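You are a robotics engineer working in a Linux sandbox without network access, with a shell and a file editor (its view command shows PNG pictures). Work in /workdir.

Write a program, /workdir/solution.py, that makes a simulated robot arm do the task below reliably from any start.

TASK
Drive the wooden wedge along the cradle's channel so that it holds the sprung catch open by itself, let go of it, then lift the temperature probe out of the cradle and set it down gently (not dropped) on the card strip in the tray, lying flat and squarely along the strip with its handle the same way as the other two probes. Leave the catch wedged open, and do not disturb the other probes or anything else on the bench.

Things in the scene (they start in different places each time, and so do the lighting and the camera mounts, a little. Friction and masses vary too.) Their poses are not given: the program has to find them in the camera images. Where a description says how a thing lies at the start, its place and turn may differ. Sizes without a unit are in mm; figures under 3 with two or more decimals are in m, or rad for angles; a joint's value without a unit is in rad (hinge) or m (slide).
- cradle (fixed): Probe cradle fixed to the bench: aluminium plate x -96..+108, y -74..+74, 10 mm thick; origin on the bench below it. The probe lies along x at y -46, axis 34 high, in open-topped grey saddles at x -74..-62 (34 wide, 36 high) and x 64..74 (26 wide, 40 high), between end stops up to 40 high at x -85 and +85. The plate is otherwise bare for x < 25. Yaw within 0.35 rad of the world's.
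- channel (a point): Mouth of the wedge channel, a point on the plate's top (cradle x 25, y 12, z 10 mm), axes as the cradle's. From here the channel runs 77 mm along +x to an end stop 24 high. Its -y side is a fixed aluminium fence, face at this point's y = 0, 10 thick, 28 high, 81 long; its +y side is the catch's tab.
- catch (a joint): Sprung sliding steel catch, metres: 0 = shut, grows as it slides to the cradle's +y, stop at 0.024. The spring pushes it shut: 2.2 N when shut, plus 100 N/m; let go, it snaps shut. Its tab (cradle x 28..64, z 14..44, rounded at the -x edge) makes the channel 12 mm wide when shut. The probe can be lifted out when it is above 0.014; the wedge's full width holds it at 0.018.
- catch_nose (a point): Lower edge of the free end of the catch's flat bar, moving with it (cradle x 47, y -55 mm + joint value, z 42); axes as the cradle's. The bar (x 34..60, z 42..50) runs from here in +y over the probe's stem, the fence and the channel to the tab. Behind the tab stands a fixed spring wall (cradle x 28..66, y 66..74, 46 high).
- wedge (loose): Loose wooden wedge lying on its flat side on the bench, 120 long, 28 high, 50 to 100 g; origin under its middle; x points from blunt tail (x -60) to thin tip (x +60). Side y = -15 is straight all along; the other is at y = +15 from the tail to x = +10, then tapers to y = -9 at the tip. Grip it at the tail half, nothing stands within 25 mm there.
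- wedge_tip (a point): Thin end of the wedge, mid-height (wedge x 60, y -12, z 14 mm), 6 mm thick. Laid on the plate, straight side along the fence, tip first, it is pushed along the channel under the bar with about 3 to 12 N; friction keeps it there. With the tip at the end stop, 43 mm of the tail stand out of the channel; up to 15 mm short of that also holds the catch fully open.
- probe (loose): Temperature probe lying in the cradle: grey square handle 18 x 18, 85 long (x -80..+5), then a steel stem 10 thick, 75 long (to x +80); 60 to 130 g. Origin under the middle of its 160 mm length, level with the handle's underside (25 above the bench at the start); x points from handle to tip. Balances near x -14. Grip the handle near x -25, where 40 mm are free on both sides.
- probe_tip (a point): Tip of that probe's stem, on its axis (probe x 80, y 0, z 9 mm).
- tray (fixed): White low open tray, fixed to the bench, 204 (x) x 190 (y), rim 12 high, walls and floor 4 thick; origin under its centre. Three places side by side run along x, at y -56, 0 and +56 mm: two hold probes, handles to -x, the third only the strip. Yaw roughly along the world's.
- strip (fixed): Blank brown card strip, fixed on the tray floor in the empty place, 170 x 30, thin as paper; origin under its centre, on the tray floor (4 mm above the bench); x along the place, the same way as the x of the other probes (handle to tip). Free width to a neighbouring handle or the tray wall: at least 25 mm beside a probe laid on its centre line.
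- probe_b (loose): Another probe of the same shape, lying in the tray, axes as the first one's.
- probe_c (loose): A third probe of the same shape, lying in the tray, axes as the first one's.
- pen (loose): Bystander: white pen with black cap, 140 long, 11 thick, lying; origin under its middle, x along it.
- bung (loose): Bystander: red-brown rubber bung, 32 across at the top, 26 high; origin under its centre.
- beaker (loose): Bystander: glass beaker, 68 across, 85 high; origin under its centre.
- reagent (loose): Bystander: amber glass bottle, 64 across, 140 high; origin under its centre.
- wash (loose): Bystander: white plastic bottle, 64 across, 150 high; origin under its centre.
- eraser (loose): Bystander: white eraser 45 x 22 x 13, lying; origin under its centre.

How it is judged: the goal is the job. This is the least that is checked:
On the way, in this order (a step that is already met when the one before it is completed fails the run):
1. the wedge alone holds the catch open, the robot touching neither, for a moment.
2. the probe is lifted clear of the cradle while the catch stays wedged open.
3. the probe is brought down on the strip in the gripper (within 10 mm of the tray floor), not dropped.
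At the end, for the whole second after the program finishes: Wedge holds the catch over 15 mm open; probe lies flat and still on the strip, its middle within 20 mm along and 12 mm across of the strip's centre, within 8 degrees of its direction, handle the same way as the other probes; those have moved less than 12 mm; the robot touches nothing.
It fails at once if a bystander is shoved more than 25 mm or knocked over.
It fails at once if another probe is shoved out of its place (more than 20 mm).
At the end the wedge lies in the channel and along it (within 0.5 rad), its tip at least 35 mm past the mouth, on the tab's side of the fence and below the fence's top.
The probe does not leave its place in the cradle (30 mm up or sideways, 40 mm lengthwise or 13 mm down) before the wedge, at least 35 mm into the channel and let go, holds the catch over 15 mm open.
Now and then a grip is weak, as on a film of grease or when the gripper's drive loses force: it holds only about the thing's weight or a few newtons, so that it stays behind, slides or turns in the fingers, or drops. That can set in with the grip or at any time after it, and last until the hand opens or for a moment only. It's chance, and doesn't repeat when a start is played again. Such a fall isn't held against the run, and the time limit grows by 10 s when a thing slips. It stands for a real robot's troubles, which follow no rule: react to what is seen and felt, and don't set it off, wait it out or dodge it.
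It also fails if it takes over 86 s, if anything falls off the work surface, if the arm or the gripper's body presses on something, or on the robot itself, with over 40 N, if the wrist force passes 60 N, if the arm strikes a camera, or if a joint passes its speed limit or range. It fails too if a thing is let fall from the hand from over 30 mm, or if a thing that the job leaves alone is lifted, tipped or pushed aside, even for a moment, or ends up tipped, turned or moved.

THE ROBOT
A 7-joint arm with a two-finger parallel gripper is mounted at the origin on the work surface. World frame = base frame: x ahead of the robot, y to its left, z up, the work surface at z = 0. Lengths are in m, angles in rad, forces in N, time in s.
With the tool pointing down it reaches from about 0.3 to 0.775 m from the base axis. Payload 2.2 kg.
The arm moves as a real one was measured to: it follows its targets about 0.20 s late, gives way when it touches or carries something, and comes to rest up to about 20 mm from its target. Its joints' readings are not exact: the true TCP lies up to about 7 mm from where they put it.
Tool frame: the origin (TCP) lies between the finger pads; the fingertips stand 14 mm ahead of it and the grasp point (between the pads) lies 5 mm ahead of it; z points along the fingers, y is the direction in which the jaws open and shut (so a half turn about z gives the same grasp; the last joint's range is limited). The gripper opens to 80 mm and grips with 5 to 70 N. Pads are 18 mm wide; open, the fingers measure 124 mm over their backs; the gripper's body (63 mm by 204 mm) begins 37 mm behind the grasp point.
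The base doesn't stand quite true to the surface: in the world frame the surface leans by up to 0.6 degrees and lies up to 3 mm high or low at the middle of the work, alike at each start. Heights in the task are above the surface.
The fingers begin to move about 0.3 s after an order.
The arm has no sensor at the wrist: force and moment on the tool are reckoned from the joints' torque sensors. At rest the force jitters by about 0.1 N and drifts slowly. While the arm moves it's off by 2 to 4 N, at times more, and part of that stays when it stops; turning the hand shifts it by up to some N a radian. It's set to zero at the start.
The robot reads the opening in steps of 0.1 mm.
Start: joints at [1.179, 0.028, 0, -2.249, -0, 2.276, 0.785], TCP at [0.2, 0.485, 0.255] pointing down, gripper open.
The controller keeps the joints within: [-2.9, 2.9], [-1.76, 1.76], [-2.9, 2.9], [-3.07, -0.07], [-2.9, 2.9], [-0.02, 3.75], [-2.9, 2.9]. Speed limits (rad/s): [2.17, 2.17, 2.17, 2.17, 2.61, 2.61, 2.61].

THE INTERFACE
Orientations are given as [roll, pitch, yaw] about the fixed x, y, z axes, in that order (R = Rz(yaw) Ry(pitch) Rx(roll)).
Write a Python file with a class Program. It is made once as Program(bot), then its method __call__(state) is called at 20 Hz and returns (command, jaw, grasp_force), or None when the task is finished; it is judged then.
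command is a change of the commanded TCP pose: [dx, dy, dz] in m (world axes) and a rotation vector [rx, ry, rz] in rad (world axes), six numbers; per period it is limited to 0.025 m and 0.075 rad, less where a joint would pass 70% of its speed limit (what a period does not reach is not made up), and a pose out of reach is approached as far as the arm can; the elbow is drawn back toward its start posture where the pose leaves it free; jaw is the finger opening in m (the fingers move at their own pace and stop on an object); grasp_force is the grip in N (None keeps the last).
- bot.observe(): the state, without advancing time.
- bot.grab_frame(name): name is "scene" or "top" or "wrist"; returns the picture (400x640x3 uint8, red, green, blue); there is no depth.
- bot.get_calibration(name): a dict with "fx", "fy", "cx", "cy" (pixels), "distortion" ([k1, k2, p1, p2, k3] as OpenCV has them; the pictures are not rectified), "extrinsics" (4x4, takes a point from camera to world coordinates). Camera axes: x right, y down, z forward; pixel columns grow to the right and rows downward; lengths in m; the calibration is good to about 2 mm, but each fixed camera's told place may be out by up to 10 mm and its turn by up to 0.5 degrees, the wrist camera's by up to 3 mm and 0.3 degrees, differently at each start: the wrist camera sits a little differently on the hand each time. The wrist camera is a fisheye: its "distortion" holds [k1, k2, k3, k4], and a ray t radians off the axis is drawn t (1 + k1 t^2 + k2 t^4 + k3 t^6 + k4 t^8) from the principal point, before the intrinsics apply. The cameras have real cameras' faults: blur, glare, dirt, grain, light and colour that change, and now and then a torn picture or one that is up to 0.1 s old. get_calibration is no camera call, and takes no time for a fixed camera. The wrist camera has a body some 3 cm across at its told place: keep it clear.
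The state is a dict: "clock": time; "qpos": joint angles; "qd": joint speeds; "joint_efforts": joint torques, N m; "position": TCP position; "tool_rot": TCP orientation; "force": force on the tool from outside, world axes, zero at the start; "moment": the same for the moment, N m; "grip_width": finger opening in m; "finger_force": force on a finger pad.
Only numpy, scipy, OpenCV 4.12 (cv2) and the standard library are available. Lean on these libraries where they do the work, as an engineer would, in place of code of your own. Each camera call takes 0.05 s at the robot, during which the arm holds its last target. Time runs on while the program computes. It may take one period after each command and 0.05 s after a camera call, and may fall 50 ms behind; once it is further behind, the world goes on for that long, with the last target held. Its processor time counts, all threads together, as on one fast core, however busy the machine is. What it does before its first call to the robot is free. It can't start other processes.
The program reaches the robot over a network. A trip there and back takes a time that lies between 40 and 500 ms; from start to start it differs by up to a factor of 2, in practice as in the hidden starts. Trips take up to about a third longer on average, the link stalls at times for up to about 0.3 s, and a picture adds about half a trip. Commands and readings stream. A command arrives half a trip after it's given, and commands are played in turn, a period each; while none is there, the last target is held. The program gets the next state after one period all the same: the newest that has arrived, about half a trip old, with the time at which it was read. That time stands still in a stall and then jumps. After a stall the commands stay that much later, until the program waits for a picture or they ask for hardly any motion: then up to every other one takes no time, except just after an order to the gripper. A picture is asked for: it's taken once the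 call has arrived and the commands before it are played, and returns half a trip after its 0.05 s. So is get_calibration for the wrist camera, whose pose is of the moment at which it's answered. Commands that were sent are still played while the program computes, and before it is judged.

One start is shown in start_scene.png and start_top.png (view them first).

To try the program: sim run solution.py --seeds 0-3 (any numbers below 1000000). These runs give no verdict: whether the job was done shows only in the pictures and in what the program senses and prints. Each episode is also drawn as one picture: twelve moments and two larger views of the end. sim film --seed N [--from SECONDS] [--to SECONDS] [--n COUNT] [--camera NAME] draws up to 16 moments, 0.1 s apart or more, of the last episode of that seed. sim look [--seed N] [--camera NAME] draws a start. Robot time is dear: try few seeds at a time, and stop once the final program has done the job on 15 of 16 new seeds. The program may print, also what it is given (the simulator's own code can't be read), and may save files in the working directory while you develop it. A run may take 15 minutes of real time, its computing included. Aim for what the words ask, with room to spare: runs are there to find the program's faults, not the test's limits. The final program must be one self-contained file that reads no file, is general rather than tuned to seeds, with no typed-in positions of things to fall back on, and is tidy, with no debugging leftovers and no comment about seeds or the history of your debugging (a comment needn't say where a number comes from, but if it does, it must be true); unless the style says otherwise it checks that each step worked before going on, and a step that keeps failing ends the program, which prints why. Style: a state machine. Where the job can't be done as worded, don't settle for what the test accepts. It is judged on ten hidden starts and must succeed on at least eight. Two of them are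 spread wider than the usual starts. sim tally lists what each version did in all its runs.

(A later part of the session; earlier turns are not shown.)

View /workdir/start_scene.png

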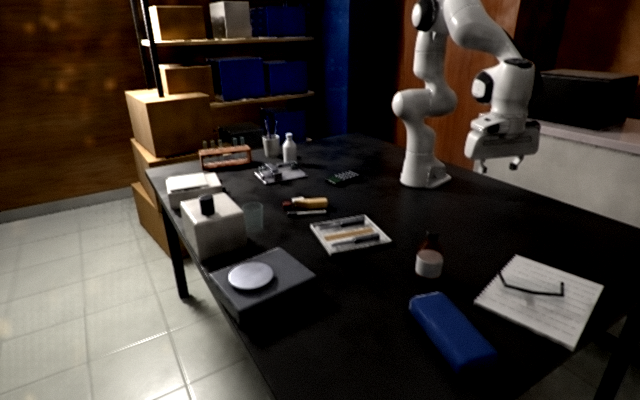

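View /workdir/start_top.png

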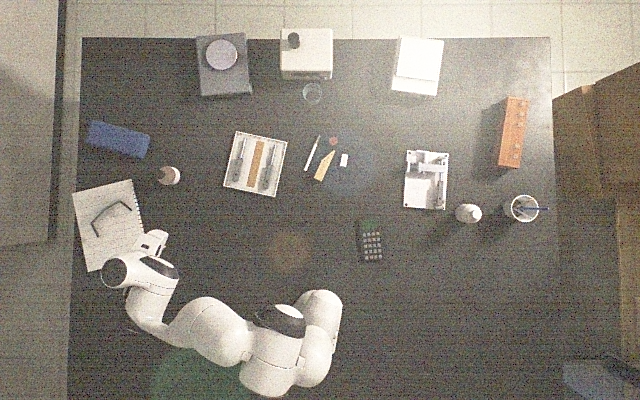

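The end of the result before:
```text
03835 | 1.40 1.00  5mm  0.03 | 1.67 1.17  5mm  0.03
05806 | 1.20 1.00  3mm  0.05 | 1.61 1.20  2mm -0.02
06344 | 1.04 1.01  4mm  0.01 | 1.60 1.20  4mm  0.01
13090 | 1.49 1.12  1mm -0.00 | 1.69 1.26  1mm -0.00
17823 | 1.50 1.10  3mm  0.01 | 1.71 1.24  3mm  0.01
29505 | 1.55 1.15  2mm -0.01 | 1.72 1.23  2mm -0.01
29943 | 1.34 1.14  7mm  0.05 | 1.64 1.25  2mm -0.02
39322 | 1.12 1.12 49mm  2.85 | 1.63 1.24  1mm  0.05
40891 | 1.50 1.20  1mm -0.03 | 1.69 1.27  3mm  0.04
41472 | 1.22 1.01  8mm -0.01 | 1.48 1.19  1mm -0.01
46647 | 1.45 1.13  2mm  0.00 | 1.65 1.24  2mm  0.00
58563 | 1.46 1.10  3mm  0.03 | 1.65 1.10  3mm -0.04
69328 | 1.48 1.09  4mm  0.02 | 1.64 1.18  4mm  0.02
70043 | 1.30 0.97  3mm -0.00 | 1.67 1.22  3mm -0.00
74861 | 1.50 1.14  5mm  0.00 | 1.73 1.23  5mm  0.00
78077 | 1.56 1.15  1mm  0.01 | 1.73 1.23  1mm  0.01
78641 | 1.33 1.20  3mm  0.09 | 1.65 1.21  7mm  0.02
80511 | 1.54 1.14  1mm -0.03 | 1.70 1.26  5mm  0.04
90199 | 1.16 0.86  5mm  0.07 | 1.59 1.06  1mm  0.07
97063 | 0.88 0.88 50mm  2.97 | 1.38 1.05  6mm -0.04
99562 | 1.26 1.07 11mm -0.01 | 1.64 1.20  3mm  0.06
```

```bash
cd /workdir && wc -l vision.py arm.py task.py && cat task.py
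```

```bash
cd /workdir && cat vision.py arm.py
```

```text
  322 vision.py
  137 arm.py
  655 task.py
 1114 total


# ---------------------------------------------------------------- settings of the job

DOWN = pose(roll=np.pi)                     # turns a thing's axes into the tool's
REACH = 0.28, 0.8
WRIST_TURN = 2.0                            # how far the hand can turn from pointing outward
TRAVEL_HEIGHT = 0.19                        # a carried thing clears the tallest bystander
CLEAR_HEIGHT = 0.15                         # the hand's body clears it, even when tilted
SEARCH_HEIGHT = 0.25
DRIVE_SPEED = 0.026
PRESS_FORCE = 2.0                           # keeps the wedge on the plate while it is driven
GRIP_FORCE = 65.0
PIVOT_FORCE = 10.0                          # lets a thing turn between the pads
TIP_FIRST = 0.01                            # rad; keeps the wedge's tip down, below the bar
MAX_SWING = 0.12                            # rad; a wedge that has swung further is gripped anew
AIM_OFFSETS = 0.0, 1.5, -1.5, 3.0           # mm across the channel's mouth, try by try
OVERLOAD = 35.0                             # force on the tool that ends the program

# Each further try of a state looks from another side, since glare moves with the viewpoint.
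ASIDE = [shift(), shift(-50, 0, 25), shift(25, 50, 45), shift(25, -50, 45)]
MAX_TRIES = len(ASIDE)

# Poses in the cradle's frame.
PROBE_SEAT = shift(0, -46, 25)
CHANNEL_LINE = shift(0, 30.7, 10)           # a wedge along it points at the middle of the shut channel
WEDGE_HOME = shift(40, 27.5, 10)            # along the fence, tip just short of the end stop
CATCH_OPEN = shift(y=18)
# The tool in the wedge's frame, pushing its tail with shut fingers. The hand is turned so that its
# body lies along the channel, and tilted to draw the camera in.
PUSHER = shift(-72, -6, 28) @ pose(pitch=-0.35, yaw=np.pi / 2) @ DOWN
# Poses in the tray's frame.
PLACES = [shift(0, y, 4) for y in (-56, 0, 56)]

# Freedom of a fit, along and about the thing's axes.
LYING = np.array([0.01, 0.01, 0.004, 0.004, 0.004, 0.1])
KNOWN = np.array([0.002, 0.002, 0.002, 0.002, 0.002, 0.01])
HELD = np.array([0.008, 0.003, 0.004, 0.001, 0.001, 0.03])
SWUNG = np.array([0.008, 0.003, 0.006, 0.001, 0.1, 0.03])
FALLEN = np.array([0.01, 0.01, 0.015, 0.03, 0.1, 0.1])


# ---------------------------------------------------------------- keeping clear of tall bystanders

HAND_CENTRE = np.array([0, 0, -66]) * MM    # the hand's body as a box in the tool's frame,
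HAND_SIZE = np.array([25, 103, 34]) * MM    # in half sizes; its ends are thinner than its middle
BOTTLE = np.array([(z, 33) for z in range(30, 96, 13)] + [(135, 17)]) * MM      # spheres: height, radius
MARGIN = 10 * MM

# How a thing is gripped: the tool's pose in the thing's frame, its width, the opening around it.
Grip = namedtuple("Grip", "model tool width opening")


def tall_beside(top, spot, occupied):
    """Positions of bottles and beakers on either side of a work spot, from the top camera."""
    for side in (-1, 1):
        x, y, _ = transform(spot, (-0.02, side * 0.15, 0))
        lean = ((x, y) - top.camera[:2, 3]) / top.camera[2, 3]
        outline = [point + 35 * lean * np.sign(lean @ point) for point in circle(0, 0, 33, 24)]
        grid = level_grid(x - 0.22, x + 0.22, y - 0.16, y + 0.16, 0.0, 3 * MM)
        scores = top.match(Model(outline, 45, BRIGHT, None), grid, np.zeros(1))[0]
        for model, place in occupied:
            scores *= outside(model, place, grid, 35)
        peaks = (scores > 0.55) & (scores == cv2.dilate(scores, np.ones((21, 21))))
        yield from grid[peaks][:, :2]


def clearance(tool, tall):
    """Gap between the hand's body and the nearest tall bystander, as far as it matters."""
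    gap = MARGIN
    for x, y in tall:
        centres = transform(np.linalg.inv(tool), [(x, y, z) for z in BOTTLE[:, 0]])
        beyond = np.maximum(np.abs(centres - HAND_CENTRE) - HAND_SIZE, 0)
        gap = min(gap, *(np.linalg.norm(beyond, axis=1) - BOTTLE[:, 1]))
    return gap


def tilted_grip(x, z, tilt):
    """The tool with its grasp point at (x, z) mm of a thing, raised to keep tilted fingertips up."""
    return shift(x, 0, z + 5 * abs(tilt)) @ pose(pitch=tilt) @ shift(z=5) @ DOWN


def plan_wedge(wedge, cradle, tall):
    """The wedge's grip, and from where to where in the cradle it can be driven in that grip."""
    home, plans = round(WEDGE_HOME[0, 3] / MM), []
    for x, tilt, start in product((-36, -50, -20, -5), (0, -0.2, -0.4, 0.3), (-47, -40, -60, -72, -82)):
        tool = tilted_grip(x, 15, tilt)
        stations = np.linspace(start, home if x < -30 and tilt <= 0 else -15, 16)
        gaps = np.array([clearance(cradle @ shift(at) @ CHANNEL_LINE @ tool, tall) for at in stations])
        end = stations[np.logical_and.accumulate(gaps >= gaps[0])][-1]
        gap = min(gaps[0], clearance(wedge @ tool, tall))
        unguided = max(0, -26 - end)        # to be pushed before the channel guides the tip
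        oddness = 10 * abs(tilt) + 0.1 * abs(x + 36) + 0.1 * abs(start + 47)
        plans.append((-4 * gap / MM + 12 * (end < home) + 0.5 * unguided + oddness, tool, start, end))
        if gap >= MARGIN and end == home and not oddness:
            break
    _, tool, start, end = min(plans, key=lambda plan: plan[0])
    return (Grip(WEDGE, tool, 30 * MM, 48 * MM), shift(start) @ CHANNEL_LINE,
            WEDGE_HOME if end == home else shift(end) @ CHANNEL_LINE)


def plan_probe(seat, strip, tall):
    """The probe's grip, and its place in the strip's frame."""
    plans = []
    for x, tilt, along in product((-20, -34, -48, -10), (0, -0.25, -0.5, 0.4), (0, -6, 6)):
        tool = tilted_grip(x, 13, tilt)
        gap = min(clearance(seat @ tool, tall), clearance(strip @ shift(along) @ tool, tall))
        plans.append((-4 * gap / MM + 10 * abs(tilt) + 0.1 * abs(x + 20) + abs(along), tool, along))
    _, tool, along = min(plans, key=lambda plan: plan[0])
    return Grip(PROBE, tool, 18 * MM, 34 * MM), shift(along)


# ---------------------------------------------------------------- the state machine

class StepFailed(Exception):
    """A step's check failed: why, and the state from which to try again."""

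    def __init__(self, why, resume):
        super().__init__(why)
        self.resume = resume


def best(fits):
    return max(fits, key=lambda fit: fit.support)


def at_height(frame, z):
    return pose(z=z - frame[2, 3]) @ frame


def above(thing):
    """The tool's pose for a close picture of a long thing, whichever way that points."""
    return pose(*thing[:3, 3], yaw=np.arctan(np.tan(yaw_of(thing)))) @ shift(-33, 0, 125) @ DOWN


def strip_place(view, tray):
    """The pose of the tray's brownest place."""
    line = np.linspace((-0.05, 0, 0), (0.07, 0, 0), 30)[None]
    return max((tray @ place for place in PLACES),
               key=lambda place: np.median(view.sample(view.project(transform(place, line)))[0] @ BROWN))


class Program:
    """Each state is a generator of commands that returns the next state or raises StepFailed."""

    def __init__(self, bot):
        self.bot = bot
        asked = bot.observe()["clock"]
        self.lens = bot.get_calibration("wrist")
        self.top = View(bot.grab_frame("top"), bot.get_calibration("top"))
        state = bot.observe()
        self.arm = Arm(state, np.clip((state["clock"] - asked - 0.05) / 2, 0.05, 0.6))
        self.mount = relative(self.arm.tool, self.lens["extrinsics"])
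        self.cradle = self.tray = self.strip = self.wedge = self.probe = None    # latest known poses
        self.overview = None        # the bench before anything was moved
        self.tall = []              # positions of the tall bystanders near the work
        self.wedge_grip = self.stroke_start = self.stroke_end = None    # see plan_wedge
        self.probe_grip = self.probe_place = None                       # see plan_probe
        self.held = None            # the gripped thing's pose in the tool's frame
        self.failures = Counter()   # per state
        self.aside = ASIDE[0]
        self.commands = self.run()

    def __call__(self, state):
        self.arm.sense(state)
        if np.linalg.norm(self.arm.force) > OVERLOAD:
            print("giving up: the hand presses too hard on something")
            return None
        return next(self.commands, None)

    def run(self):
        state = self.survey
        while state:
            self.aside = ASIDE[self.failures[state]]
            try:
                state = yield from state()
            except StepFailed as failure:
                self.failures[state] += 1
                if failure.resume is None or self.failures[state] >= MAX_TRIES:
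                    print(f"giving up in {state.__name__}: {failure}")
                    return
                print(f"{state.__name__}: {failure}; going back to {failure.resume.__name__}")
                state = failure.resume
        print("done: the catch is wedged open and the probe lies on the strip")

    # ---- actions shared by the states

    def look(self):
        """A wrist picture, taken once the arm is still."""
        arm = self.arm
        yield from arm.hold(arm.trip + 0.1)
        yield from arm.settle(6 * MM, patience=1.0)
        picture = self.bot.grab_frame("wrist")
        arm.sense(self.bot.observe())
        return View(picture, {**self.lens, "extrinsics": arm.tool @ self.mount}, arm.tool, arm.opening)

    def crowded(self, tool):
        return tool[2, 3] < CLEAR_HEIGHT and any(np.linalg.norm(tool[:2, 3] - at) < 0.18 for at in self.tall)

    def approach(self, goal, speed=0.22, until=lambda: False):
        """Move to a nearby goal; beside a tall bystander, come down on it slowly and vertically."""
        arm = self.arm
        if self.crowded(goal) and goal[2, 3] < min(0.135, arm.reference[2, 3] - 0.03):
            yield from arm.move(at_height(goal, min(CLEAR_HEIGHT, arm.reference[2, 3] + 0.02)), until=until)
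            yield from arm.settle(4 * MM, patience=1.0)
            speed = min(speed, 0.07)
        return (yield from arm.move(goal, speed, until))

    def travel(self, goal, until=lambda: False):
        """Move to `goal`, over the bystanders unless it is close by."""
        arm, start = self.arm, self.arm.reference
        if self.crowded(start):
            yield from arm.move(at_height(start, CLEAR_HEIGHT), 0.08, until)
        if np.linalg.norm(difference(goal, start)[:2]) > 0.12:
            for end in (start, goal):
                if end[2, 3] < TRAVEL_HEIGHT:
                    yield from arm.move(at_height(end, TRAVEL_HEIGHT), until=until)
        if not until():
            yield from self.approach(goal, until=until)

    def look_from(self, viewpoint):
        yield from self.travel(self.aside @ viewpoint)
        return (yield from self.look())

    def empty(self):
        return self.arm.opening < 3 * MM

    def on_surface(self, place):
        """The pose `place`, put level on the plate, tray floor or bench that is under it."""
        for fixture, model, floor in ((self.cradle, CRADLE, 10 * MM), (self.tray, TRAY, 4 * MM)):
            spot = relative(fixture, place)[:2, 3] / MM
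            if cv2.pointPolygonTest(np.float32(model.outline), tuple(spot), False) > 0:
                return at_height(levelled(place), fixture[2, 3] + floor)
        return at_height(levelled(place), self.cradle[2, 3])

    def take(self, grip, place, resume):
        """Come down on a thing and close the fingers on it."""
        arm, goal = self.arm, levelled(place) @ grip.tool
        if abs(np.arctan2(goal[1, 3], goal[0, 3]) - yaw_of(place)) > WRIST_TURN:
            raise StepFailed("it lies turned beyond the wrist's range", None)
        arm.jaw, arm.grip = grip.opening, GRIP_FORCE
        yield from self.approach(shift(z=35) @ goal)
        if not (yield from arm.settle(3 * MM)) and np.linalg.norm(arm.error() * LEVER) > 8 * MM:
            raise StepFailed("the hand did not get above the thing", resume)
        unloaded = arm.steady_force[2]
        yield from arm.move(goal, 0.045, lambda: arm.force[2] - unloaded > 7)
        yield from arm.settle(1.5 * MM, patience=1.3)
        if arm.tool[2, 3] - goal[2, 3] > 6 * MM:
            yield from arm.move(shift(z=50) @ goal)
            raise StepFailed("the fingers came down on something", resume)
        yield from arm.set_jaw(0.0)
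        width = arm.opening
        if abs(width - grip.width) > 1.5 * MM:
            yield from self.let_go(grip)
            raise StepFailed(f"the fingers closed to {width / MM:.0f} mm, not {grip.width / MM:.0f}", resume)
        yield from arm.relax(goal[:3, 1])
        self.held = relative(arm.tool, place)
        self.held[1, 3] = 0.0

    def let_go(self, grip):
        yield from self.arm.set_jaw(grip.opening)
        yield from self.arm.move(shift(z=45) @ self.arm.reference, 0.06)

    def check_hold(self, view):
        """Measure how the wedge sits in the fingers; returns whether it can be driven home so."""
        if self.empty():
            return False
        expected = view.tool @ self.held
        fit = view.fit(WEDGE, expected, SWUNG, reaches=(14, 8, 4, 3))
        if fit.support < 0.85:
            slips = [shift(z=5) @ pose(pitch=-swing) @ shift(z=-5) for swing in np.arange(0.2, 1.7, 0.2)]
            other = best(view.fit(WEDGE, view.tool @ slip @ self.held, SWUNG, reaches=(20, 10, 4, 3))
                         for slip in slips + [shift(z=8), shift(z=16)])
            if other.support > fit.support + 0.1:
                fit = other
        if fit.support < 0.55:
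            return False
        planned = view.tool @ np.linalg.inv(self.wedge_grip.tool)
        if abs(pitch_of(relative(planned, fit.pose))) > MAX_SWING:
            self.held = relative(view.tool, fit.pose)
            return False
        # A small swing is hard to tell from noise, and it goes when the wedge is set down.
        fit = view.fit(WEDGE, planned @ levelled(relative(planned, fit.pose)), HELD)
        self.held = relative(view.tool, fit.pose)
        x, _, z = relative(planned, fit.pose)[:3, 3] / MM
        return abs(x) < 11 and -11 < z < 6

    def set_down(self, grip, place):
        """Lay the gripped thing flat at `place`; returns whether it was felt to arrive.

        The grip is eased for the last millimetres, so that the thing can turn to lie flat.
        """
        arm, swing = self.arm, pitch_of(grip.tool @ self.held)
        hanging = swing > 0.55                      # a lesser swing is undone by tilting the hand
        tip = shift(x=max(x for x, _ in grip.model.outline))

        def hand(angle):
            return levelled(place) @ tip @ pose(pitch=angle) @ np.linalg.inv(self.held @ tip)

        yield from arm.move(shift(z=7) @ hand(swing if hanging else TIP_FIRST), 0.07)
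        yield from arm.settle(1.5 * MM, patience=1.3)
        arm.grip = PIVOT_FORCE
        arrived = not self.empty() and (yield from arm.touch_down(30 * MM))
        if arrived and hanging:     # it stands on its tip: bring the tail down in an arc
< truncated lines 309-391 >
...id = level_grid(0.15, REACH[1] + 0.12, -0.7, 0.7, 0.0, 4 * MM)
        radius = np.linalg.norm(grid, axis=2)
        vacant = (radius > REACH[0]) & (radius < REACH[1])
        found = []
        for name, model, span in (("tray", TRAY, 0.7), ("cradle", CRADLE, 0.56), ("wedge", WEDGE, np.pi)):
            yaws = np.arange(-span, span + 0.01, 0.07)
            from_top = [cv2.dilate(s, np.ones((11, 11))) for s in self.top.match(model, grid, yaws)]
            scores = (view.match(model, grid, yaws) + from_top) * vacant
            if scores.max() < 0.75:
                raise StepFailed(f"the {name} is not to be seen", self.survey)
            found.append(next(best_matches(scores, grid, yaws, 1)))
            vacant &= outside(model, found[-1], grid, 10)
        tray, self.cradle, self.wedge = found
        self.tray = view.fit(TRAY, tray, LYING, reaches=(5, 3, 3)).pose
        self.strip = strip_place(view, self.tray)
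        return self.plan

    def plan(self):
        """Choose grips that keep the hand's body off the tall bystanders.

        All is measured in the top picture, so that the error of that camera's place cancels.
        """
        top = self.top
        tray, cradle = (top.fit(model, next(top.search(model, near, 0.045, 0.2, 1)), LYING, (), (3, 2)).pose
                        for model, near in ((TRAY, self.tray), (CRADLE, self.cradle)))
        wedge, strip = (tray @ relative(self.tray, thing) for thing in (self.wedge, self.strip))
        occupied = [(TRAY, tray), (CRADLE, cradle), (WEDGE, wedge)]
        self.tall = [at for _, spot in occupied for at in tall_beside(top, spot, occupied)]
        self.wedge_grip, self.stroke_start, self.stroke_end = plan_wedge(wedge, cradle, self.tall)
        self.probe_grip, self.probe_place = plan_probe(cradle @ PROBE_SEAT, strip, self.tall)
        yield from self.arm.hold(PERIOD)
        return self.sight_cradle

    def sight_cradle(self):
        """Measure the cradle's pose from above, while nothing in the hand hides it."""
        view = yield from self.look_from(levelled(self.cradle) @ shift(15, 0, 190) @ DOWN)
        guesses = view.search(CRADLE, self.cradle, 0.05, 0.2, 2)
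        fit = best(view.fit(CRADLE, guess, LYING, [(CATCH, guess), (PROBE, guess @ PROBE_SEAT)], (6, 3, 3))
                   for guess in guesses)
        if fit.support < 0.45:
            raise StepFailed("the cradle's edges are unclear", self.sight_cradle)
        self.cradle = fit.pose
        return self.sight_wedge

    def find_wedge(self):
        """Look widely for a wedge that is not where it was."""
        self.arm.jaw = 0.08
        view = yield from self.look_from(pose(*self.wedge[:2, 3], SEARCH_HEIGHT) @ DOWN)
        fit = self.locate_wedge(view, 0.22)
        if fit.support < 0.5:
            raise StepFailed("no wedge is seen lying flat", self.find_wedge)
        self.wedge = fit.pose
        return self.sight_wedge

    def sight_wedge(self):
        """Measure the wedge's pose from just above it."""
        view = yield from self.look_from(above(self.wedge))
        fit = self.locate_wedge(view, 0.05)
        if fit.support < 0.65:
            raise StepFailed("the wedge is not lying flat where it was expected", self.find_wedge)
        self.wedge = fit.pose
        entered = relative(self.cradle, self.wedge)[0, 3] > -32 * MM
        push_planned = self.stroke_end is not WEDGE_HOME and not self.failures[self.push_wedge]
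        return self.push_wedge if self.wedge_in_line() and (entered or push_planned) else self.pick_wedge

    def pick_wedge(self):
        """Grip the wedge, raise it a little and see that it came along."""
        yield from self.take(self.wedge_grip, self.wedge, self.sight_wedge)
        lying = self.arm.reference
        yield from self.arm.move(shift(z=32) @ lying, 0.06)
        view = yield from self.look()
        if not self.check_hold(view):
            if not self.empty():
                yield from self.arm.move(lying, 0.04)
                yield from self.arm.hold(0.3)
            yield from self.let_go(self.wedge_grip)
            raise StepFailed("the wedge slipped", self.sight_wedge)
        # The fingers centre the wedge, so a sideways offset is an error of the camera's mount.
        correction = pose(y=-np.clip(np.linalg.inv(self.held)[1, 3], -4 * MM, 4 * MM))
        self.mount, self.held = correction @ self.mount, correction @ self.held
        self.cradle = self.cradle @ DOWN @ correction @ DOWN
        return self.carry_wedge

    def carry_wedge(self):
        """Bring the wedge over the plate, high enough to clear it even if it hangs tip down."""
        goal = shift(z=95) @ levelled(self.cradle @ self.stroke_start) @ self.wedge_grip.tool
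        yield from self.travel(goal, self.empty)
        self.wedge = self.arm.last_hold @ self.held
        if self.empty():
            raise StepFailed("the wedge fell", self.find_wedge)
        return self.lower_wedge

    def lower_wedge(self):
        """Check the hold and bring the wedge down on the plate, before the channel's mouth."""
        if not (yield from self.sight_both()):
            self.wedge = self.cradle @ self.stroke_start
            yield from self.set_down(self.wedge_grip, self.wedge)
            yield from self.let_go(self.wedge_grip)
            raise StepFailed("the wedge shifted in the fingers", self.sight_wedge)
        if not (yield from self.set_down(self.wedge_grip, self.cradle @ self.stroke_start)):
            yield from self.arm.move(shift(z=45) @ self.arm.reference, 0.06)
            raise StepFailed("the wedge was not felt to reach the plate", self.lower_wedge)
        return self.line_up

    def line_up(self):
        """Aim the tip at the middle of the mouth, seeing both in one picture."""
        if not (yield from self.sight_both()):
            yield from self.let_go(self.wedge_grip)
            raise StepFailed("the wedge shifted in the fingers", self.sight_wedge)
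        aim = self.cradle @ self.stroke_start @ shift(y=AIM_OFFSETS[self.failures[self.drive_wedge]])
        miss = relative(aim, self.wedge @ shift(x=60))[1, 3]
        if abs(miss) > 0.7 * MM:
            across = self.cradle[:3, 1]
            miss += difference(self.arm.reference, self.arm.tool)[:3] @ across
            yield from self.arm.move(pose(*across * -miss) @ self.arm.reference, 0.01)
            yield from self.arm.hold(0.3, (UP,))
        return self.drive_wedge

    def drive_wedge(self):
        """Drive the gripped wedge as far as there is room for the hand, and let go."""
        arm, start = self.arm, self.arm.reference
        if not (yield from self.shove(self.stroke_end, gripping=True)):
            yield from arm.move(start, 0.04)
            yield from arm.move(shift(z=12) @ start, 0.04)
            raise StepFailed("the tip caught at the channel's mouth", self.lower_wedge)
        yield from self.let_go(self.wedge_grip)
        return self.check_catch if self.stroke_end is WEDGE_HOME else self.sight_wedge

    def push_wedge(self):
        """Push a wedge that is not yet home by its tail, with the hand turned along the channel."""
        arm = self.arm
        arm.jaw, self.held = 0.0, np.linalg.inv(PUSHER)
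        tail = self.on_surface(self.wedge) @ shift(x=-60)
        behind = pose(*tail[:3, 3], yaw=yaw_of(self.cradle)) @ shift(x=60 - 12) @ PUSHER
        yield from arm.move(at_height(behind, CLEAR_HEIGHT))
        yield from arm.move(shift(z=25) @ behind, 0.12)
        yield from arm.settle(4 * MM, patience=1.0)
        yield from arm.move(behind, 0.04)
        yield from arm.settle(1.5 * MM, patience=1.3)
        entered = yield from self.shove(WEDGE_HOME, gripping=False)
        yield from arm.move(pose(*self.cradle[:3, 0] * -10 * MM) @ arm.reference, 0.03)
        yield from arm.move(at_height(arm.reference, CLEAR_HEIGHT), 0.1)
        if not entered:
            raise StepFailed("the tip caught at the channel's mouth", self.sight_wedge)
        return self.check_catch

    def check_catch(self):
        """With the hand away, see that the wedge is home, where its full width holds the catch."""
        view = yield from self.look_from(levelled(self.cradle) @ shift(0, -20, 140) @ DOWN)
        self.refit_cradle(view, CATCH_OPEN, self.wedge)
        wedge = self.locate_wedge(view, 0.1)
        if wedge.support < 0.5:
            raise StepFailed("the wedge is not seen on the cradle", self.sight_wedge)
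        self.wedge = wedge.pose
        if not self.wedge_in_line():
            raise StepFailed("the wedge is not in the channel", self.sight_wedge)
        short = relative(self.wedge, self.cradle @ WEDGE_HOME)[0, 3]
        if short > 9 * MM:
            raise StepFailed(f"the wedge is {short / MM:.0f} mm short of home",
                             self.push_wedge if short < 72 * MM else self.sight_wedge)
        print(f"the wedge is home, within {abs(short) / MM:.1f} mm")
        self.probe = self.cradle @ PROBE_SEAT
        return self.pick_probe

    def find_probe(self):
        """Look widely for a fallen probe: a match that was not there in the overview."""
        self.arm.jaw = 0.08
        view = yield from self.look_from(pose(*self.probe[:2, 3], SEARCH_HEIGHT) @ DOWN)
        fits = []
        for guess in view.search(PROBE, self.on_surface(self.probe), 0.2, np.pi, 20):
            now = self.fit_probe(view, self.on_surface(guess), FALLEN)
            on_cradle = np.linalg.norm(difference(now.pose, self.cradle @ PROBE_SEAT)[:2]) < 0.02
            before = 0.3 if on_cradle else self.overview.fit(PROBE, now.pose, KNOWN, reaches=(3,)).support
            fits.append(Fit(now.pose, now.support - 0.7 * before))
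        if best(fits).support < 0.25:
            raise StepFailed("the probe is not to be seen", self.find_probe)
        self.probe = best(fits).pose
        return self.sight_probe

    def sight_probe(self):
        """Measure the pose of a probe that has slipped, from just above it."""
        view = yield from self.look_from(above(self.probe))
        guesses = [self.probe, *view.search(PROBE, self.probe, 0.035, 0.7, 4)]
        fit = best(self.fit_probe(view, guess, FALLEN) for guess in guesses)
        if fit.support < 0.4:
            raise StepFailed("the probe is not where it was expected", self.find_probe)
        # One picture gives the height poorly, so the likely resting places are preferred.
        seat, flat = self.cradle @ PROBE_SEAT, self.on_surface(fit.pose)
        if np.all(np.abs(difference(fit.pose, seat)) < (0.008, 0.008, 0.01, 0.2, 0.12, 0.07)):
            self.probe = seat
        else:
            self.probe = flat if fit.pose[2, 3] < flat[2, 3] + 13 * MM else levelled(fit.pose)
        return self.pick_probe

    def pick_probe(self):
        """Grip the probe's handle and lift it straight out."""
        arm = self.arm
        yield from self.take(self.probe_grip, self.probe, self.sight_probe)
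        lying, unloaded = arm.reference, arm.steady_force[2]

        def snagged():
            return unloaded - arm.force[2] > 10

        free = yield from arm.move(shift(z=35) @ lying, 0.03, lambda: snagged() or self.empty())
        if free:
            yield from arm.hold(arm.trip + 0.2)
        if self.empty():
            yield from self.let_go(self.probe_grip)
            raise StepFailed("the probe stayed behind", self.sight_probe)
        if not free or snagged():
            yield from arm.move(lying, 0.04)
            yield from self.let_go(self.probe_grip)
            raise StepFailed("something holds the probe down", self.check_catch)
        return self.carry_probe

    def carry_probe(self):
        """Bring the probe over the tray and find the strip there."""
        # Stay to the inner side of the strip, by so much that the probe hides none of the places.
        beside = -42 if relative(self.tray, self.strip)[1, 3] > 28 * MM else 22
        tilt = pitch_of(self.probe_grip.tool @ DOWN)
        viewpoint = levelled(self.strip) @ shift(100 * tilt, beside, 160) @ pose(pitch=tilt) @ DOWN
        yield from self.travel(self.aside @ viewpoint, self.empty)
        view = None if self.empty() else (yield from self.look())
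        self.probe = self.arm.last_hold @ self.held
        if self.empty():
            raise StepFailed("the probe fell", self.find_probe)
        hiding = [(PROBE, self.probe)]
        guesses = [self.tray, *view.search(TRAY, self.tray, 0.04, 0.15, 1)]
        tray = best(view.fit(TRAY, guess, LYING, hiding, (16, 10, 6, 3)) for guess in guesses)
        strip = view.fit(STRIP, strip_place(view, tray.pose), KNOWN, hiding, (6, 3))
        if tray.support < 0.4 or strip.support < 0.4:
            raise StepFailed("the strip in the tray is unclear", self.carry_probe)
        self.tray, self.strip = tray.pose, levelled(strip.pose)
        return self.lay_probe

    def lay_probe(self):
        """Line the probe up with the strip from close by, bring it down by feel and let go."""
        arm = self.arm
        yield from self.approach(shift(z=40) @ self.strip @ self.probe_place @ self.probe_grip.tool,
                                 0.12, self.empty)
        view = yield from self.look()
        close = view.fit(STRIP, self.strip, KNOWN, [(PROBE, view.tool @ self.held)], (18, 10, 4, 3))
        if close.support > 0.5:
            self.strip = self.strip @ pose(y=relative(self.strip, close.pose)[1, 3])
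        self.probe = self.strip @ self.probe_place
        if self.empty() or not (yield from self.set_down(self.probe_grip, self.probe)):
            yield from arm.move(shift(z=45) @ arm.reference, 0.06)
            raise StepFailed("the probe did not reach the strip in the hand",
                             self.find_probe if self.empty() else self.carry_probe)
        yield from self.let_go(self.probe_grip)
        return self.check_probe

    def check_probe(self):
        """See that the probe lies squarely on the strip."""
        view = yield from self.look_from(above(self.strip))
        tray = view.fit(TRAY, self.tray, KNOWN, reaches=(16, 10, 6, 3)).pose
        strip = min((tray @ place for place in PLACES), key=lambda at: abs(relative(at, self.strip)[1, 3]))
        fit = view.fit(PROBE, strip @ self.probe_place, LYING, reaches=(7, 4, 3, 3))
        if fit.support < 0.5:
            fit = best([fit] + [self.fit_probe(view, guess, LYING)
                                for guess in view.search(PROBE, strip, 0.03, 0.4, 3)])
        if fit.support < 0.35:
            raise StepFailed("the probe is not seen on the strip", self.check_probe)
        self.probe, off = self.on_surface(fit.pose), relative(strip, fit.pose)
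        along, across, turn = *np.abs(off[:2, 3]) / MM, abs(np.degrees(yaw_of(off)))
        print(f"the probe is off by {along:.0f} mm along, {across:.0f} mm across and {turn:.1f} degrees")
        if along > 14 or across > 9 or turn > 5:
            raise StepFailed("the probe lies askew", self.pick_probe)
        return None
```

```text
"""Wedge the cradle's catch open, then move the probe onto the strip in the tray.

Things are found by matching their outlines in the pictures and then fitting their solid
models to the edges seen by the wrist camera. A state machine (Program) does the job.
Poses are 4x4 matrices; lengths are in m unless multiplied by MM.
"""
from collections import Counter, deque, namedtuple
from itertools import product

import cv2
import numpy as np
from scipy.optimize import least_squares
from scipy.spatial import ConvexHull
from scipy.spatial.transform import Rotation

cv2.setNumThreads(1)

MM = 1e-3
PERIOD = 0.05


# ---------------------------------------------------------------- geometry

def pose(x=0.0, y=0.0, z=0.0, roll=0.0, pitch=0.0, yaw=0.0):
    out = np.eye(4)
    out[:3, :3] = Rotation.from_euler("xyz", [roll, pitch, yaw]).as_matrix()
    out[:3, 3] = x, y, z
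    return out


def shift(x=0.0, y=0.0, z=0.0):
    """A translation given in mm."""
    return pose(x * MM, y * MM, z * MM)


def relative(frame, other):
    """The pose `other` as seen from `frame`."""
    return np.linalg.solve(frame, other)


def transform(frame, points):
    return np.asarray(points) @ frame[:3, :3].T + frame[:3, 3]


def yaw_of(frame):
    return np.arctan2(-frame[0, 1], frame[1, 1])


def pitch_of(frame):
    return np.arctan2(-frame[2, 0], frame[2, 2])


def levelled(frame):
    return pose(*frame[:3, 3], yaw=yaw_of(frame))


def difference(goal, start):
    """Translation and rotation vector, in world axes, that take `start` to `goal`."""
    turn = Rotation.from_matrix(goal[:3, :3] @ start[:3, :3].T).as_rotvec()
    return np.r_[goal[:3, 3] - start[:3, 3], turn]


def displaced(start, change):
    """The inverse of difference()."""
    out = start.copy()
    out[:3, :3] = cv2.Rodrigues(np.array(change[3:6], float))[0] @ start[:3, :3]
    out[:3, 3] += change[:3]
    return out


class Solid:
    """A convex piece of a thing, from its corners in mm. An unused one only hides others."""

    def __init__(self, corners, used=True, spacing=4 * MM):
        hull = ConvexHull(np.array(corners, float) * MM)
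        self.planes, self.used = hull.equations, used
        points, tangents, faces = [], [], []
        for face, neighbours in enumerate(hull.neighbors):
            for opposite, other in enumerate(neighbours):
                if other < face or np.allclose(self.planes[face], self.planes[other]):
                    continue
                a, b = hull.points[np.delete(hull.simplices[face], opposite)]
                length = np.linalg.norm(b - a)
                count = max(1, int(length / spacing))
                points += [a + (b - a) * (i + 0.5) / count for i in range(count)]
                tangents += [(b - a) / length] * count
                faces += [(face, other)] * count
        self.points, self.tangents, self.faces = map(np.array, (points, tangents, faces))
        self.centre = hull.points.mean(axis=0)

    def contour(self, eye):
        """Samples of the outline seen from `eye`: (point, point ahead on the edge, centre)."""
        front = self.planes @ np.r_[eye, 1] > 0
        keep = front[self.faces[:, 0]] != front[self.faces[:, 1]]
        points = self.points[keep]
        return np.stack([points, points + self.tangents[keep] * MM,
                         np.broadcast_to(self.centre, points.shape)], axis=1)

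    def hides(self, points, eye):
        """Which of the lines of sight from `points` to `eye` pass through the solid."""
        height = points @ self.planes[:, :3].T + self.planes[:, 3] + 0.05 * MM
        slope = (eye - points) @ self.planes[:, :3].T + 1e-12
        crossing = -height / slope
        enter = np.where(slope < 0, crossing, 0).max(axis=1)
        leave = np.where(slope > 0, crossing, 1).min(axis=1)
        return enter < leave


def rectangle(x0, x1, y0, y1):
    return [(x0, y0), (x1, y0), (x1, y1), (x0, y1)]


def circle(x, y, radius, count=12):
    return [(x + radius * np.cos(a), y + radius * np.sin(a)) for a in np.arange(count) * 2 * np.pi / count]


def prism(outline, z0, z1, used=True):
    return Solid([(x, y, z) for x, y in outline for z in (z0, z1)], used)


def box(x0, x1, y0, y1, z0, z1, used=True):
    return prism(rectangle(x0, x1, y0, y1), z0, z1, used)


# ---------------------------------------------------------------- the things

# outline (mm, anticlockwise) at `height` (mm) serves the search, solids serve the fit.
# tint: the mix of red, green and blue in which the thing outshines its surroundings, if any.
Model = namedtuple("Model", "outline height tint solids")
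BRIGHT = np.float32([1, 1, 1]) / 3
BROWN = np.float32([1, 0, -1])

WEDGE_OUTLINE = [(-60, -15), (60, -15), (60, -9), (10, 15), (-60, 15)]
WEDGE = Model(WEDGE_OUTLINE, 24, BROWN, [prism(WEDGE_OUTLINE, 0, 28)])
PROBE = Model(
    [(-80, -9), (5, -9), (5, -5), (80, -5), (80, 5), (5, 5), (5, 9), (-80, 9)], 13, None,
    [box(-80, 5, -9, 9, 0, 18), Solid([(x, y, z) for x in (5, 80) for y, z in circle(0, 9, 5)])])
CRADLE = Model(rectangle(-96, 108, -74, 74), 10, BRIGHT, [
    box(-96, 108, -74, 74, 0, 10),                      # plate
    box(25, 106, 2, 12, 10, 28),                        # fence
    box(28, 66, 66, 74, 10, 46),                        # spring wall
    *(prism(circle(x, y, 4.5), 10, 12) for x in (-86, 98) for y in (-64, 64)),      # screws
    box(102, 108, 12, 46, 10, 24, used=False),          # channel's end stop
    box(-74, -62, -63, -55, 10, 36, used=False),        # cheeks of the saddles
    box(-74, -62, -37, -29, 10, 36, used=False),
    box(64, 74, -59, -51, 10, 40, used=False),
    box(64, 74, -41, -33, 10, 40, used=False),
    box(-89, -82, -59, -33, 10, 40, used=False),        # probe's end stops
    box(82, 89, -59, -33, 10, 40, used=False)])
CATCH = Model(None, None, None, [
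    box(34, 60, -55, 34, 42, 50),                       # bar
    box(28, 64, 24, 36, 14, 44, used=False)])           # tab
TRAY = Model(rectangle(-102, 102, -95, 95), 12, BRIGHT, [box(-102, 102, -95, 95, 0, 12)])
STRIP = Model(rectangle(-85, 85, -15, 15), 0, BROWN, [box(-85, 85, -15, 15, 0, 0.2)])


# ---------------------------------------------------------------- vision

Fit = namedtuple("Fit", "pose support")     # support: share of the outline that lies on an edge


class View:
    """One picture and the camera that took it; for the wrist camera also the hand's state."""

    def __init__(self, picture, calibration, tool=None, opening=None):
        self.image = cv2.GaussianBlur(cv2.medianBlur(picture, 3).astype(np.float32), (0, 0), 0.7)
        self.camera = np.array(calibration["extrinsics"])
        self.focal = np.array([calibration["fx"], calibration["fy"]])
        self.centre = np.array([calibration["cx"], calibration["cy"]])
        self.distortion = np.array(calibration["distortion"])
        self.tool = tool
        self.clear = np.zeros(picture.shape[:2], np.uint8)
        self.clear[3:-3, 3:-3] = 1
        if tool is not None:
            self._mask_hand(opening / MM / 2)

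    def _mask_hand(self, half):
        for side in (-1, 1):
            finger = [(x, side * (half + y), z) for x in (-11, 11)
                      for y, z in ((-2, 15), (16, 15), (-2, -32), (28, -32))]
            corners = self.project(transform(self.tool, np.array(finger) * MM))
            cv2.fillConvexPoly(self.clear, cv2.convexHull(np.int32(corners)), 0)
        brim = np.array([(16, y, -32) for y in np.linspace(-102, 102, 21)]) * MM
        brim = self.project(transform(self.tool, brim))
        cv2.fillPoly(self.clear, [np.int32(np.vstack([brim, brim[::-1] + (0, 400)]))], 0)

    def project(self, points):
        x, y, z = np.moveaxis((points - self.camera[:3, 3]) @ self.camera[:3, :3], -1, 0)
        across = np.hypot(x, y) + 1e-12
        if self.tool is None:
            radius, terms = np.minimum(across / z, 1.0), self.distortion[[4, 1, 0]]
        else:
            radius, terms = np.arctan2(across, z), self.distortion[::-1]
        scale = radius * np.polyval(np.r_[terms, 1], radius ** 2) / across
        return np.stack([x * scale, y * scale], axis=-1) * self.focal + self.centre

    def sample(self, pixels):
        """Colours at a 2-D array of pixel positions, and whether the hand leaves them clear."""
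        pixels = pixels.astype(np.float32)
        return (cv2.remap(self.image, pixels, None, cv2.INTER_LINEAR, borderMode=cv2.BORDER_REPLICATE),
                cv2.remap(self.clear, pixels, None, cv2.INTER_NEAREST))

    def match(self, model, grid, yaws):
        """How well the model's outline matches, for each yaw and each point of a level grid."""
        step = grid[1, 0, 0] - grid[0, 0, 0]
        colours, clear = self.sample(self.project(grid + (0, 0, model.height * MM)))
        plan = cv2.GaussianBlur(colours @ (BRIGHT if model.tint is None else model.tint), (0, 0), 0.8)
        slope = cv2.Sobel(plan, -1, 0, 1, scale=1 / 8) + 1j * cv2.Sobel(plan, -1, 1, 0, scale=1 / 8)
        order = 2 if model.tint is None else 1      # doubled angles ignore an edge's polarity
        size = np.abs(slope) + 1e-6
        field = (slope / size) ** order * size / (size + 3) * clear
        field = cv2.GaussianBlur(np.float32(np.dstack([field.real, field.imag])), (0, 0), 0.8)
        corners = np.array(model.outline) @ (1, 1j) * MM / step
        points, inward = [], []
        for a, b in zip(corners, np.roll(corners, -1)):
            count = max(1, round(abs(b - a) / 4))
            points += [a + (b - a) * (i + 0.5) / count for i in range(count)]
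            inward += [1j * (b - a) / abs(b - a)] * count
        pad = int(np.abs(corners).max()) + 2
        real, imag = (np.pad(field[..., i], pad) for i in range(2))
        rows, columns = plan.shape
        scores = np.zeros((len(yaws), rows, columns), np.float32)
        for score, turn in zip(scores, np.exp(1j * yaws)):
            for point, normal in zip(np.array(points) * turn, (np.array(inward) * turn) ** order):
                i, j = pad + round(point.real), pad + round(point.imag)
                window = np.s_[i:i + rows, j:j + columns]
                score += cv2.addWeighted(real[window], normal.real, imag[window], normal.imag, 0)
        return scores / len(points)

    def search(self, model, near, distance, turn, count):
        """The best matching level poses within `distance` and `turn` of the pose `near`."""
        x, y, z = near[:3, 3]
        half = distance + np.linalg.norm(model.outline, axis=1).max() * MM
        grid = level_grid(x - half, x + half, y - half, y + half, z, 2.5 * MM)
        yaws = yaw_of(near) + np.arange(-turn, turn, 0.06)
        scores = self.match(model, grid, yaws) * (np.linalg.norm(grid - (x, y, z), axis=2) < distance)
        return best_matches(scores, grid, yaws, count)

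    def _contour(self, model, place, others):
        """Visible outline of the model: points (model frame), pixels and outward normals."""
        eye = self.camera[:3, 3]
        local_eye = transform(np.linalg.inv(place), eye)
        samples = np.vstack([solid.contour(local_eye) for solid in model.solids if solid.used])
        for thing, where in [(model, place), *others]:
            points = transform(relative(where, place), samples[:, 0])
            local_eye = transform(np.linalg.inv(where), eye)
            samples = samples[~np.any([solid.hides(points, local_eye) for solid in thing.solids], axis=0)]
        pixels, ahead, inside = np.moveaxis(self.project(transform(place, samples)), 1, 0)
        normals = (ahead - pixels)[:, ::-1] * (1, -1)
        normals /= np.linalg.norm(normals, axis=1, keepdims=True) + 1e-9
        normals[np.sum(normals * (pixels - inside), axis=1) < 0] *= -1
        return samples[:, 0], pixels, normals

    def _edges(self, model, pixels, normals, reach):
        """Per outline sample: distance to the likeliest edge, its weight, and whether in view."""
        steps = np.arange(-reach - 1, reach + 1.1, 0.5)
        lines = pixels[:, None] + steps[:, None] * normals[:, None]
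        along = (normals[:, ::-1] * (1, -1))[:, None]
        profile = np.mean([self.sample(lines + k * along)[0] for k in (-2, -1, 0, 1, 2)], axis=0)
        if model is TRAY:       # only the rim's outer edge counts, not the bright ones inside it
            profile = np.maximum.accumulate(profile[:, ::-1], axis=1)[:, ::-1]
        clear = self.sample(lines)[1][:, 1:-1] > 0
        drop, steps = profile[:, :-2] - profile[:, 2:], steps[1:-1]
        strength = np.linalg.norm(drop, axis=2) / np.sqrt(3)
        if model.tint is BROWN:
            strength = np.maximum(strength + drop @ BROWN, 0)
        left, middle, right = strength[:, :-2], strength[:, 1:-1], strength[:, 2:]
        peaks = np.where((middle >= left) & (middle > right) & clear[:, 1:-1], middle, 0)
        best = np.argmax(peaks * np.exp(-(steps[1:-1] / reach) ** 2), axis=1)
        at = np.arange(len(best)), best
        vertex = (left[at] - right[at]) / np.minimum(left[at] - 2 * middle[at] + right[at], -1e-6)
        distance = steps[1:-1][best] + np.clip(vertex, -1, 1) / 4
        return distance, peaks[at] ** 2 / (peaks[at] ** 2 + 2.5 ** 2), clear[:, len(steps) // 2]

    def fit(self, model, guess, freedom, others=(), reaches=(10, 6, 3, 3)):
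        """Move the model from `guess` onto the picture's edges.

        freedom: the guess's standard deviations along and about the model's own axes.
        others: (model, pose) of things that may hide it. reaches: search ranges, pixels.
        """
        def placed(v):
            return guess @ displaced(np.eye(4), v[:6] * freedom)

        def misfit(v):
            moved = self.project(transform(placed(v), points)) - pixels
            return np.sum(moved * normals, axis=1) + v[6] - distance

        def residuals(v):
            miss = misfit(v) / softness
            return np.r_[np.sign(miss) * np.sqrt(weight * seen * np.log1p(miss ** 2)), 2 * v]

        values = np.zeros(7)        # the pose's change, and how far blur swells the outline
        for reach in reaches:
            points, pixels, normals = self._contour(model, placed(values), others)
            if len(points) < 12:
                return Fit(guess, 0.0)
            distance, weight, seen = self._edges(model, pixels, normals, reach)
            if seen.sum() < 12:
                return Fit(guess, 0.0)
            softness = reach / 3
            values = least_squares(residuals, values, ftol=1e-3, max_nfev=8).x
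        return Fit(placed(values), np.mean((weight * (np.abs(misfit(values)) < 1.5))[seen]))


def level_grid(x0, x1, y0, y1, z, step):
    x, y = np.meshgrid(np.arange(x0, x1, step), np.arange(y0, y1, step), indexing="ij")
    return np.dstack([x, y, np.full_like(x, z)])


def outside(model, place, grid, margin):
    """Which points of the grid lie more than `margin` mm outside the thing's bounding box."""
    local = transform(np.linalg.inv(place), grid)[..., :2] / MM
    return np.any(np.abs(local) > np.max(model.outline, axis=0) + margin, axis=2)


def best_matches(scores, grid, yaws, count):
    """The poses of the highest distinct peaks of View.match()."""
    scores = scores.copy()
    for _ in range(count):
        k, i, j = np.unravel_index(np.argmax(scores), scores.shape)
        yield pose(*grid[i, j], yaw=yaws[k])
        scores[np.cos(yaws - yaws[k]) > 0.9, max(i - 5, 0):i + 6, max(j - 5, 0):j + 6] = -np.inf


# ---------------------------------------------------------------- the arm

# Link frames of the 7-joint arm, and its springs and dry friction as fitted to logged motion.
LINKS = [pose(x=a, roll=np.radians(twist)) @ pose(z=d) for a, d, twist in (
    (0, 0.333, 0), (0, 0, -90), (0, 0.316, 90), (0.0825, 0, 90),
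    (-0.0825, 0.384, -90), (0, 0, 90), (0.088, 0, 90))]
JOINT_STIFFNESS = np.diag([40, 30, 50, 25, 35, 25, 10])
TOOL_STIFFNESS = np.diag([390, 390, 390, 11, 11, 11])
JOINT_FRICTION = np.array([0.63, 0.99, 0.61, 0.79, 0.72, 0.72, 0.31])
UP = np.array([0.0, 0.0, 1.0])
LEVER = np.array([1, 1, 1, 0.12, 0.12, 0.12])       # makes turns comparable with distances


class Arm:
    """Makes the soft, sticky and late arm follow a reference pose.

    The methods that move it are generators of commands, one per period.
    """

    def __init__(self, state, trip):
        self.trip = trip
        self.clock = None
        self.forces = deque(maxlen=16)
        self.sense(state)
        self.reference = self.command = self.tool
        self.trailing = self.tool       # the reference as it was, delayed a little more than the arm
        self.recent = deque([self.reference], maxlen=round((trip + 0.3) / PERIOD))
        self.last_hold = self.tool      # where the fingers last pressed on a thing
        self.bias = np.zeros(6)         # integral of the tracking error
        self.push = np.zeros(3)         # force that the tool is to exert
        self.jaw, self.grip = state["grip_width"], 20.0

    def sense(self, state):
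        self.fresh, self.clock = state["clock"] != self.clock, state["clock"]
        self.joints, self.opening = state["qpos"], state["grip_width"]
        self.tool = pose(*state["position"], *state["tool_rot"])
        if state["finger_force"] > 1 and self.opening > 5 * MM:
            self.last_hold = self.tool
        self.forces.append(state["force"])
        self.force = np.mean(list(self.forces)[-4:], axis=0)
        self.steady_force = np.median(self.forces, axis=0)
        frame, columns = np.eye(4), []
        for link, angle in zip(LINKS, self.joints):
            frame = frame @ link @ pose(yaw=angle)
            columns.append(np.r_[np.cross(frame[:3, 2], self.tool[:3, 3] - frame[:3, 3]), frame[:3, 2]])
        self.jacobian = np.transpose(columns)
        self.speed = np.linalg.norm(self.jacobian @ state["qd"] * LEVER)

    def error(self, free=()):
        """Distance to the stretch of path still being played, except along the `free` axes."""
        error = difference(self.reference, self.tool) * LEVER
        stretch = difference(self.reference, self.trailing) * LEVER
        error -= stretch * np.clip(error @ stretch / (stretch @ stretch + 1e-12), 0, 1)
        for axis in free:
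            error[:3] -= axis * (error[:3] @ axis)
        return error / LEVER

    def track(self, reference, free=()):
        """One period's command. Along the `free` axes the arm is left to give way."""
        velocity = difference(reference, self.reference) / PERIOD
        self.reference = reference
        self.recent.append(reference)
        self.trailing = displaced(self.trailing, 0.3 * difference(self.recent[0], self.trailing))
        error = self.error(free)
        pending = np.linalg.norm(difference(reference, self.trailing) * LEVER)
        if self.fresh:
            gain = 0.6 / (self.trip + 0.25) / (1 + (pending / 0.02) ** 2)
            self.bias += gain * PERIOD * np.clip(error, -0.004 / LEVER, 0.004 / LEVER)
            self.bias = np.clip(self.bias, -0.015 / LEVER, 0.015 / LEVER)
        jacobian, inverse = self.jacobian, np.linalg.pinv(self.jacobian)
        elbow_drift = -0.68 * self.joints[2] * (np.eye(7) - inverse @ jacobian)[:, 2]
        heading = np.clip((inverse @ (velocity + 2 * error) + elbow_drift) / 0.003, -1, 1)
        torque = 0.85 * JOINT_FRICTION * heading + jacobian[:3].T @ self.push
        lead = jacobian @ np.linalg.solve(jacobian.T @ TOOL_STIFFNESS @ jacobian + JOINT_STIFFNESS, torque)
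        change = difference(displaced(reference, self.bias + lead), self.command)
        change /= max(1, np.linalg.norm(change[:3]) / 0.024, np.linalg.norm(change[3:]) / 0.07,
                      np.abs(inverse @ change).max() / 0.065)
        self.command = displaced(self.command, change)
        return change, self.jaw, self.grip

    def move(self, goal, speed=0.22, until=lambda: False):
        """Go smoothly and straight at a mean `speed`; returns False if `until` cut it short."""
        start, change = self.reference, difference(goal, self.reference)
        distance = max(np.linalg.norm(change[:3]), 0.3 * np.linalg.norm(change[3:]))
        count = int(max(distance / speed, 2.4 * np.sqrt(distance)) / PERIOD) + 1
        for share in (1 - np.cos(np.linspace(0, np.pi, count + 1)[1:])) / 2:
            if until():
                return False
            yield self.track(displaced(start, change * share))
        return True

    def hold(self, seconds, free=()):
        for _ in range(round(seconds / PERIOD)):
            yield self.track(self.reference, free)

    def settle(self, tolerance, patience=2.0):
        """Wait until the tool rests at the reference; returns whether it got there."""
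        for _ in range(round(patience / PERIOD)):
            miss = np.linalg.norm(difference(self.reference, self.tool) * LEVER)
            if miss < tolerance and self.speed < 0.008:
                return True
            yield self.track(self.reference)
        return False

    def relax(self, axis):
        """Accept where the tool has got to along `axis` and take the load off."""
        goal = pose(*axis * (difference(self.tool, self.reference)[:3] @ axis)) @ self.reference
        self.reference = self.trailing = goal
        self.recent.extend([goal] * self.recent.maxlen)
        for _ in range(5):
            self.push = self.push * 0.5
            yield self.track(goal, (axis,))
        self.push = np.zeros(3)

    def touch_down(self, depth):
        """Creep down by at most `depth`; returns whether something stopped the tool."""
        unloaded = self.steady_force[2]
        for _ in range(round(depth / (0.6 * MM))):
            yield self.track(shift(z=-0.6) @ self.reference, (UP,))
            lag, load = -self.error()[2], self.force[2] - unloaded
            if self.fresh and (load > 4.5 or lag > 6 * MM or (load > 2 and lag > 1 * MM)):
                yield from self.relax(UP)
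                return True
        return False

    def set_jaw(self, opening):
        """Open or close the fingers and wait for them to stop; the arm gives way meanwhile."""
        self.jaw, before = opening, self.opening
        readings = deque(maxlen=3)
        for _ in range(round((self.trip + 1.5) / PERIOD)):
            yield self.track(self.reference, np.eye(3))
            if self.fresh and abs(self.opening - before) > 1 * MM:
                readings.append(self.opening)
            if len(readings) == 3 and np.ptp(readings) < 0.25 * MM:
                return
```

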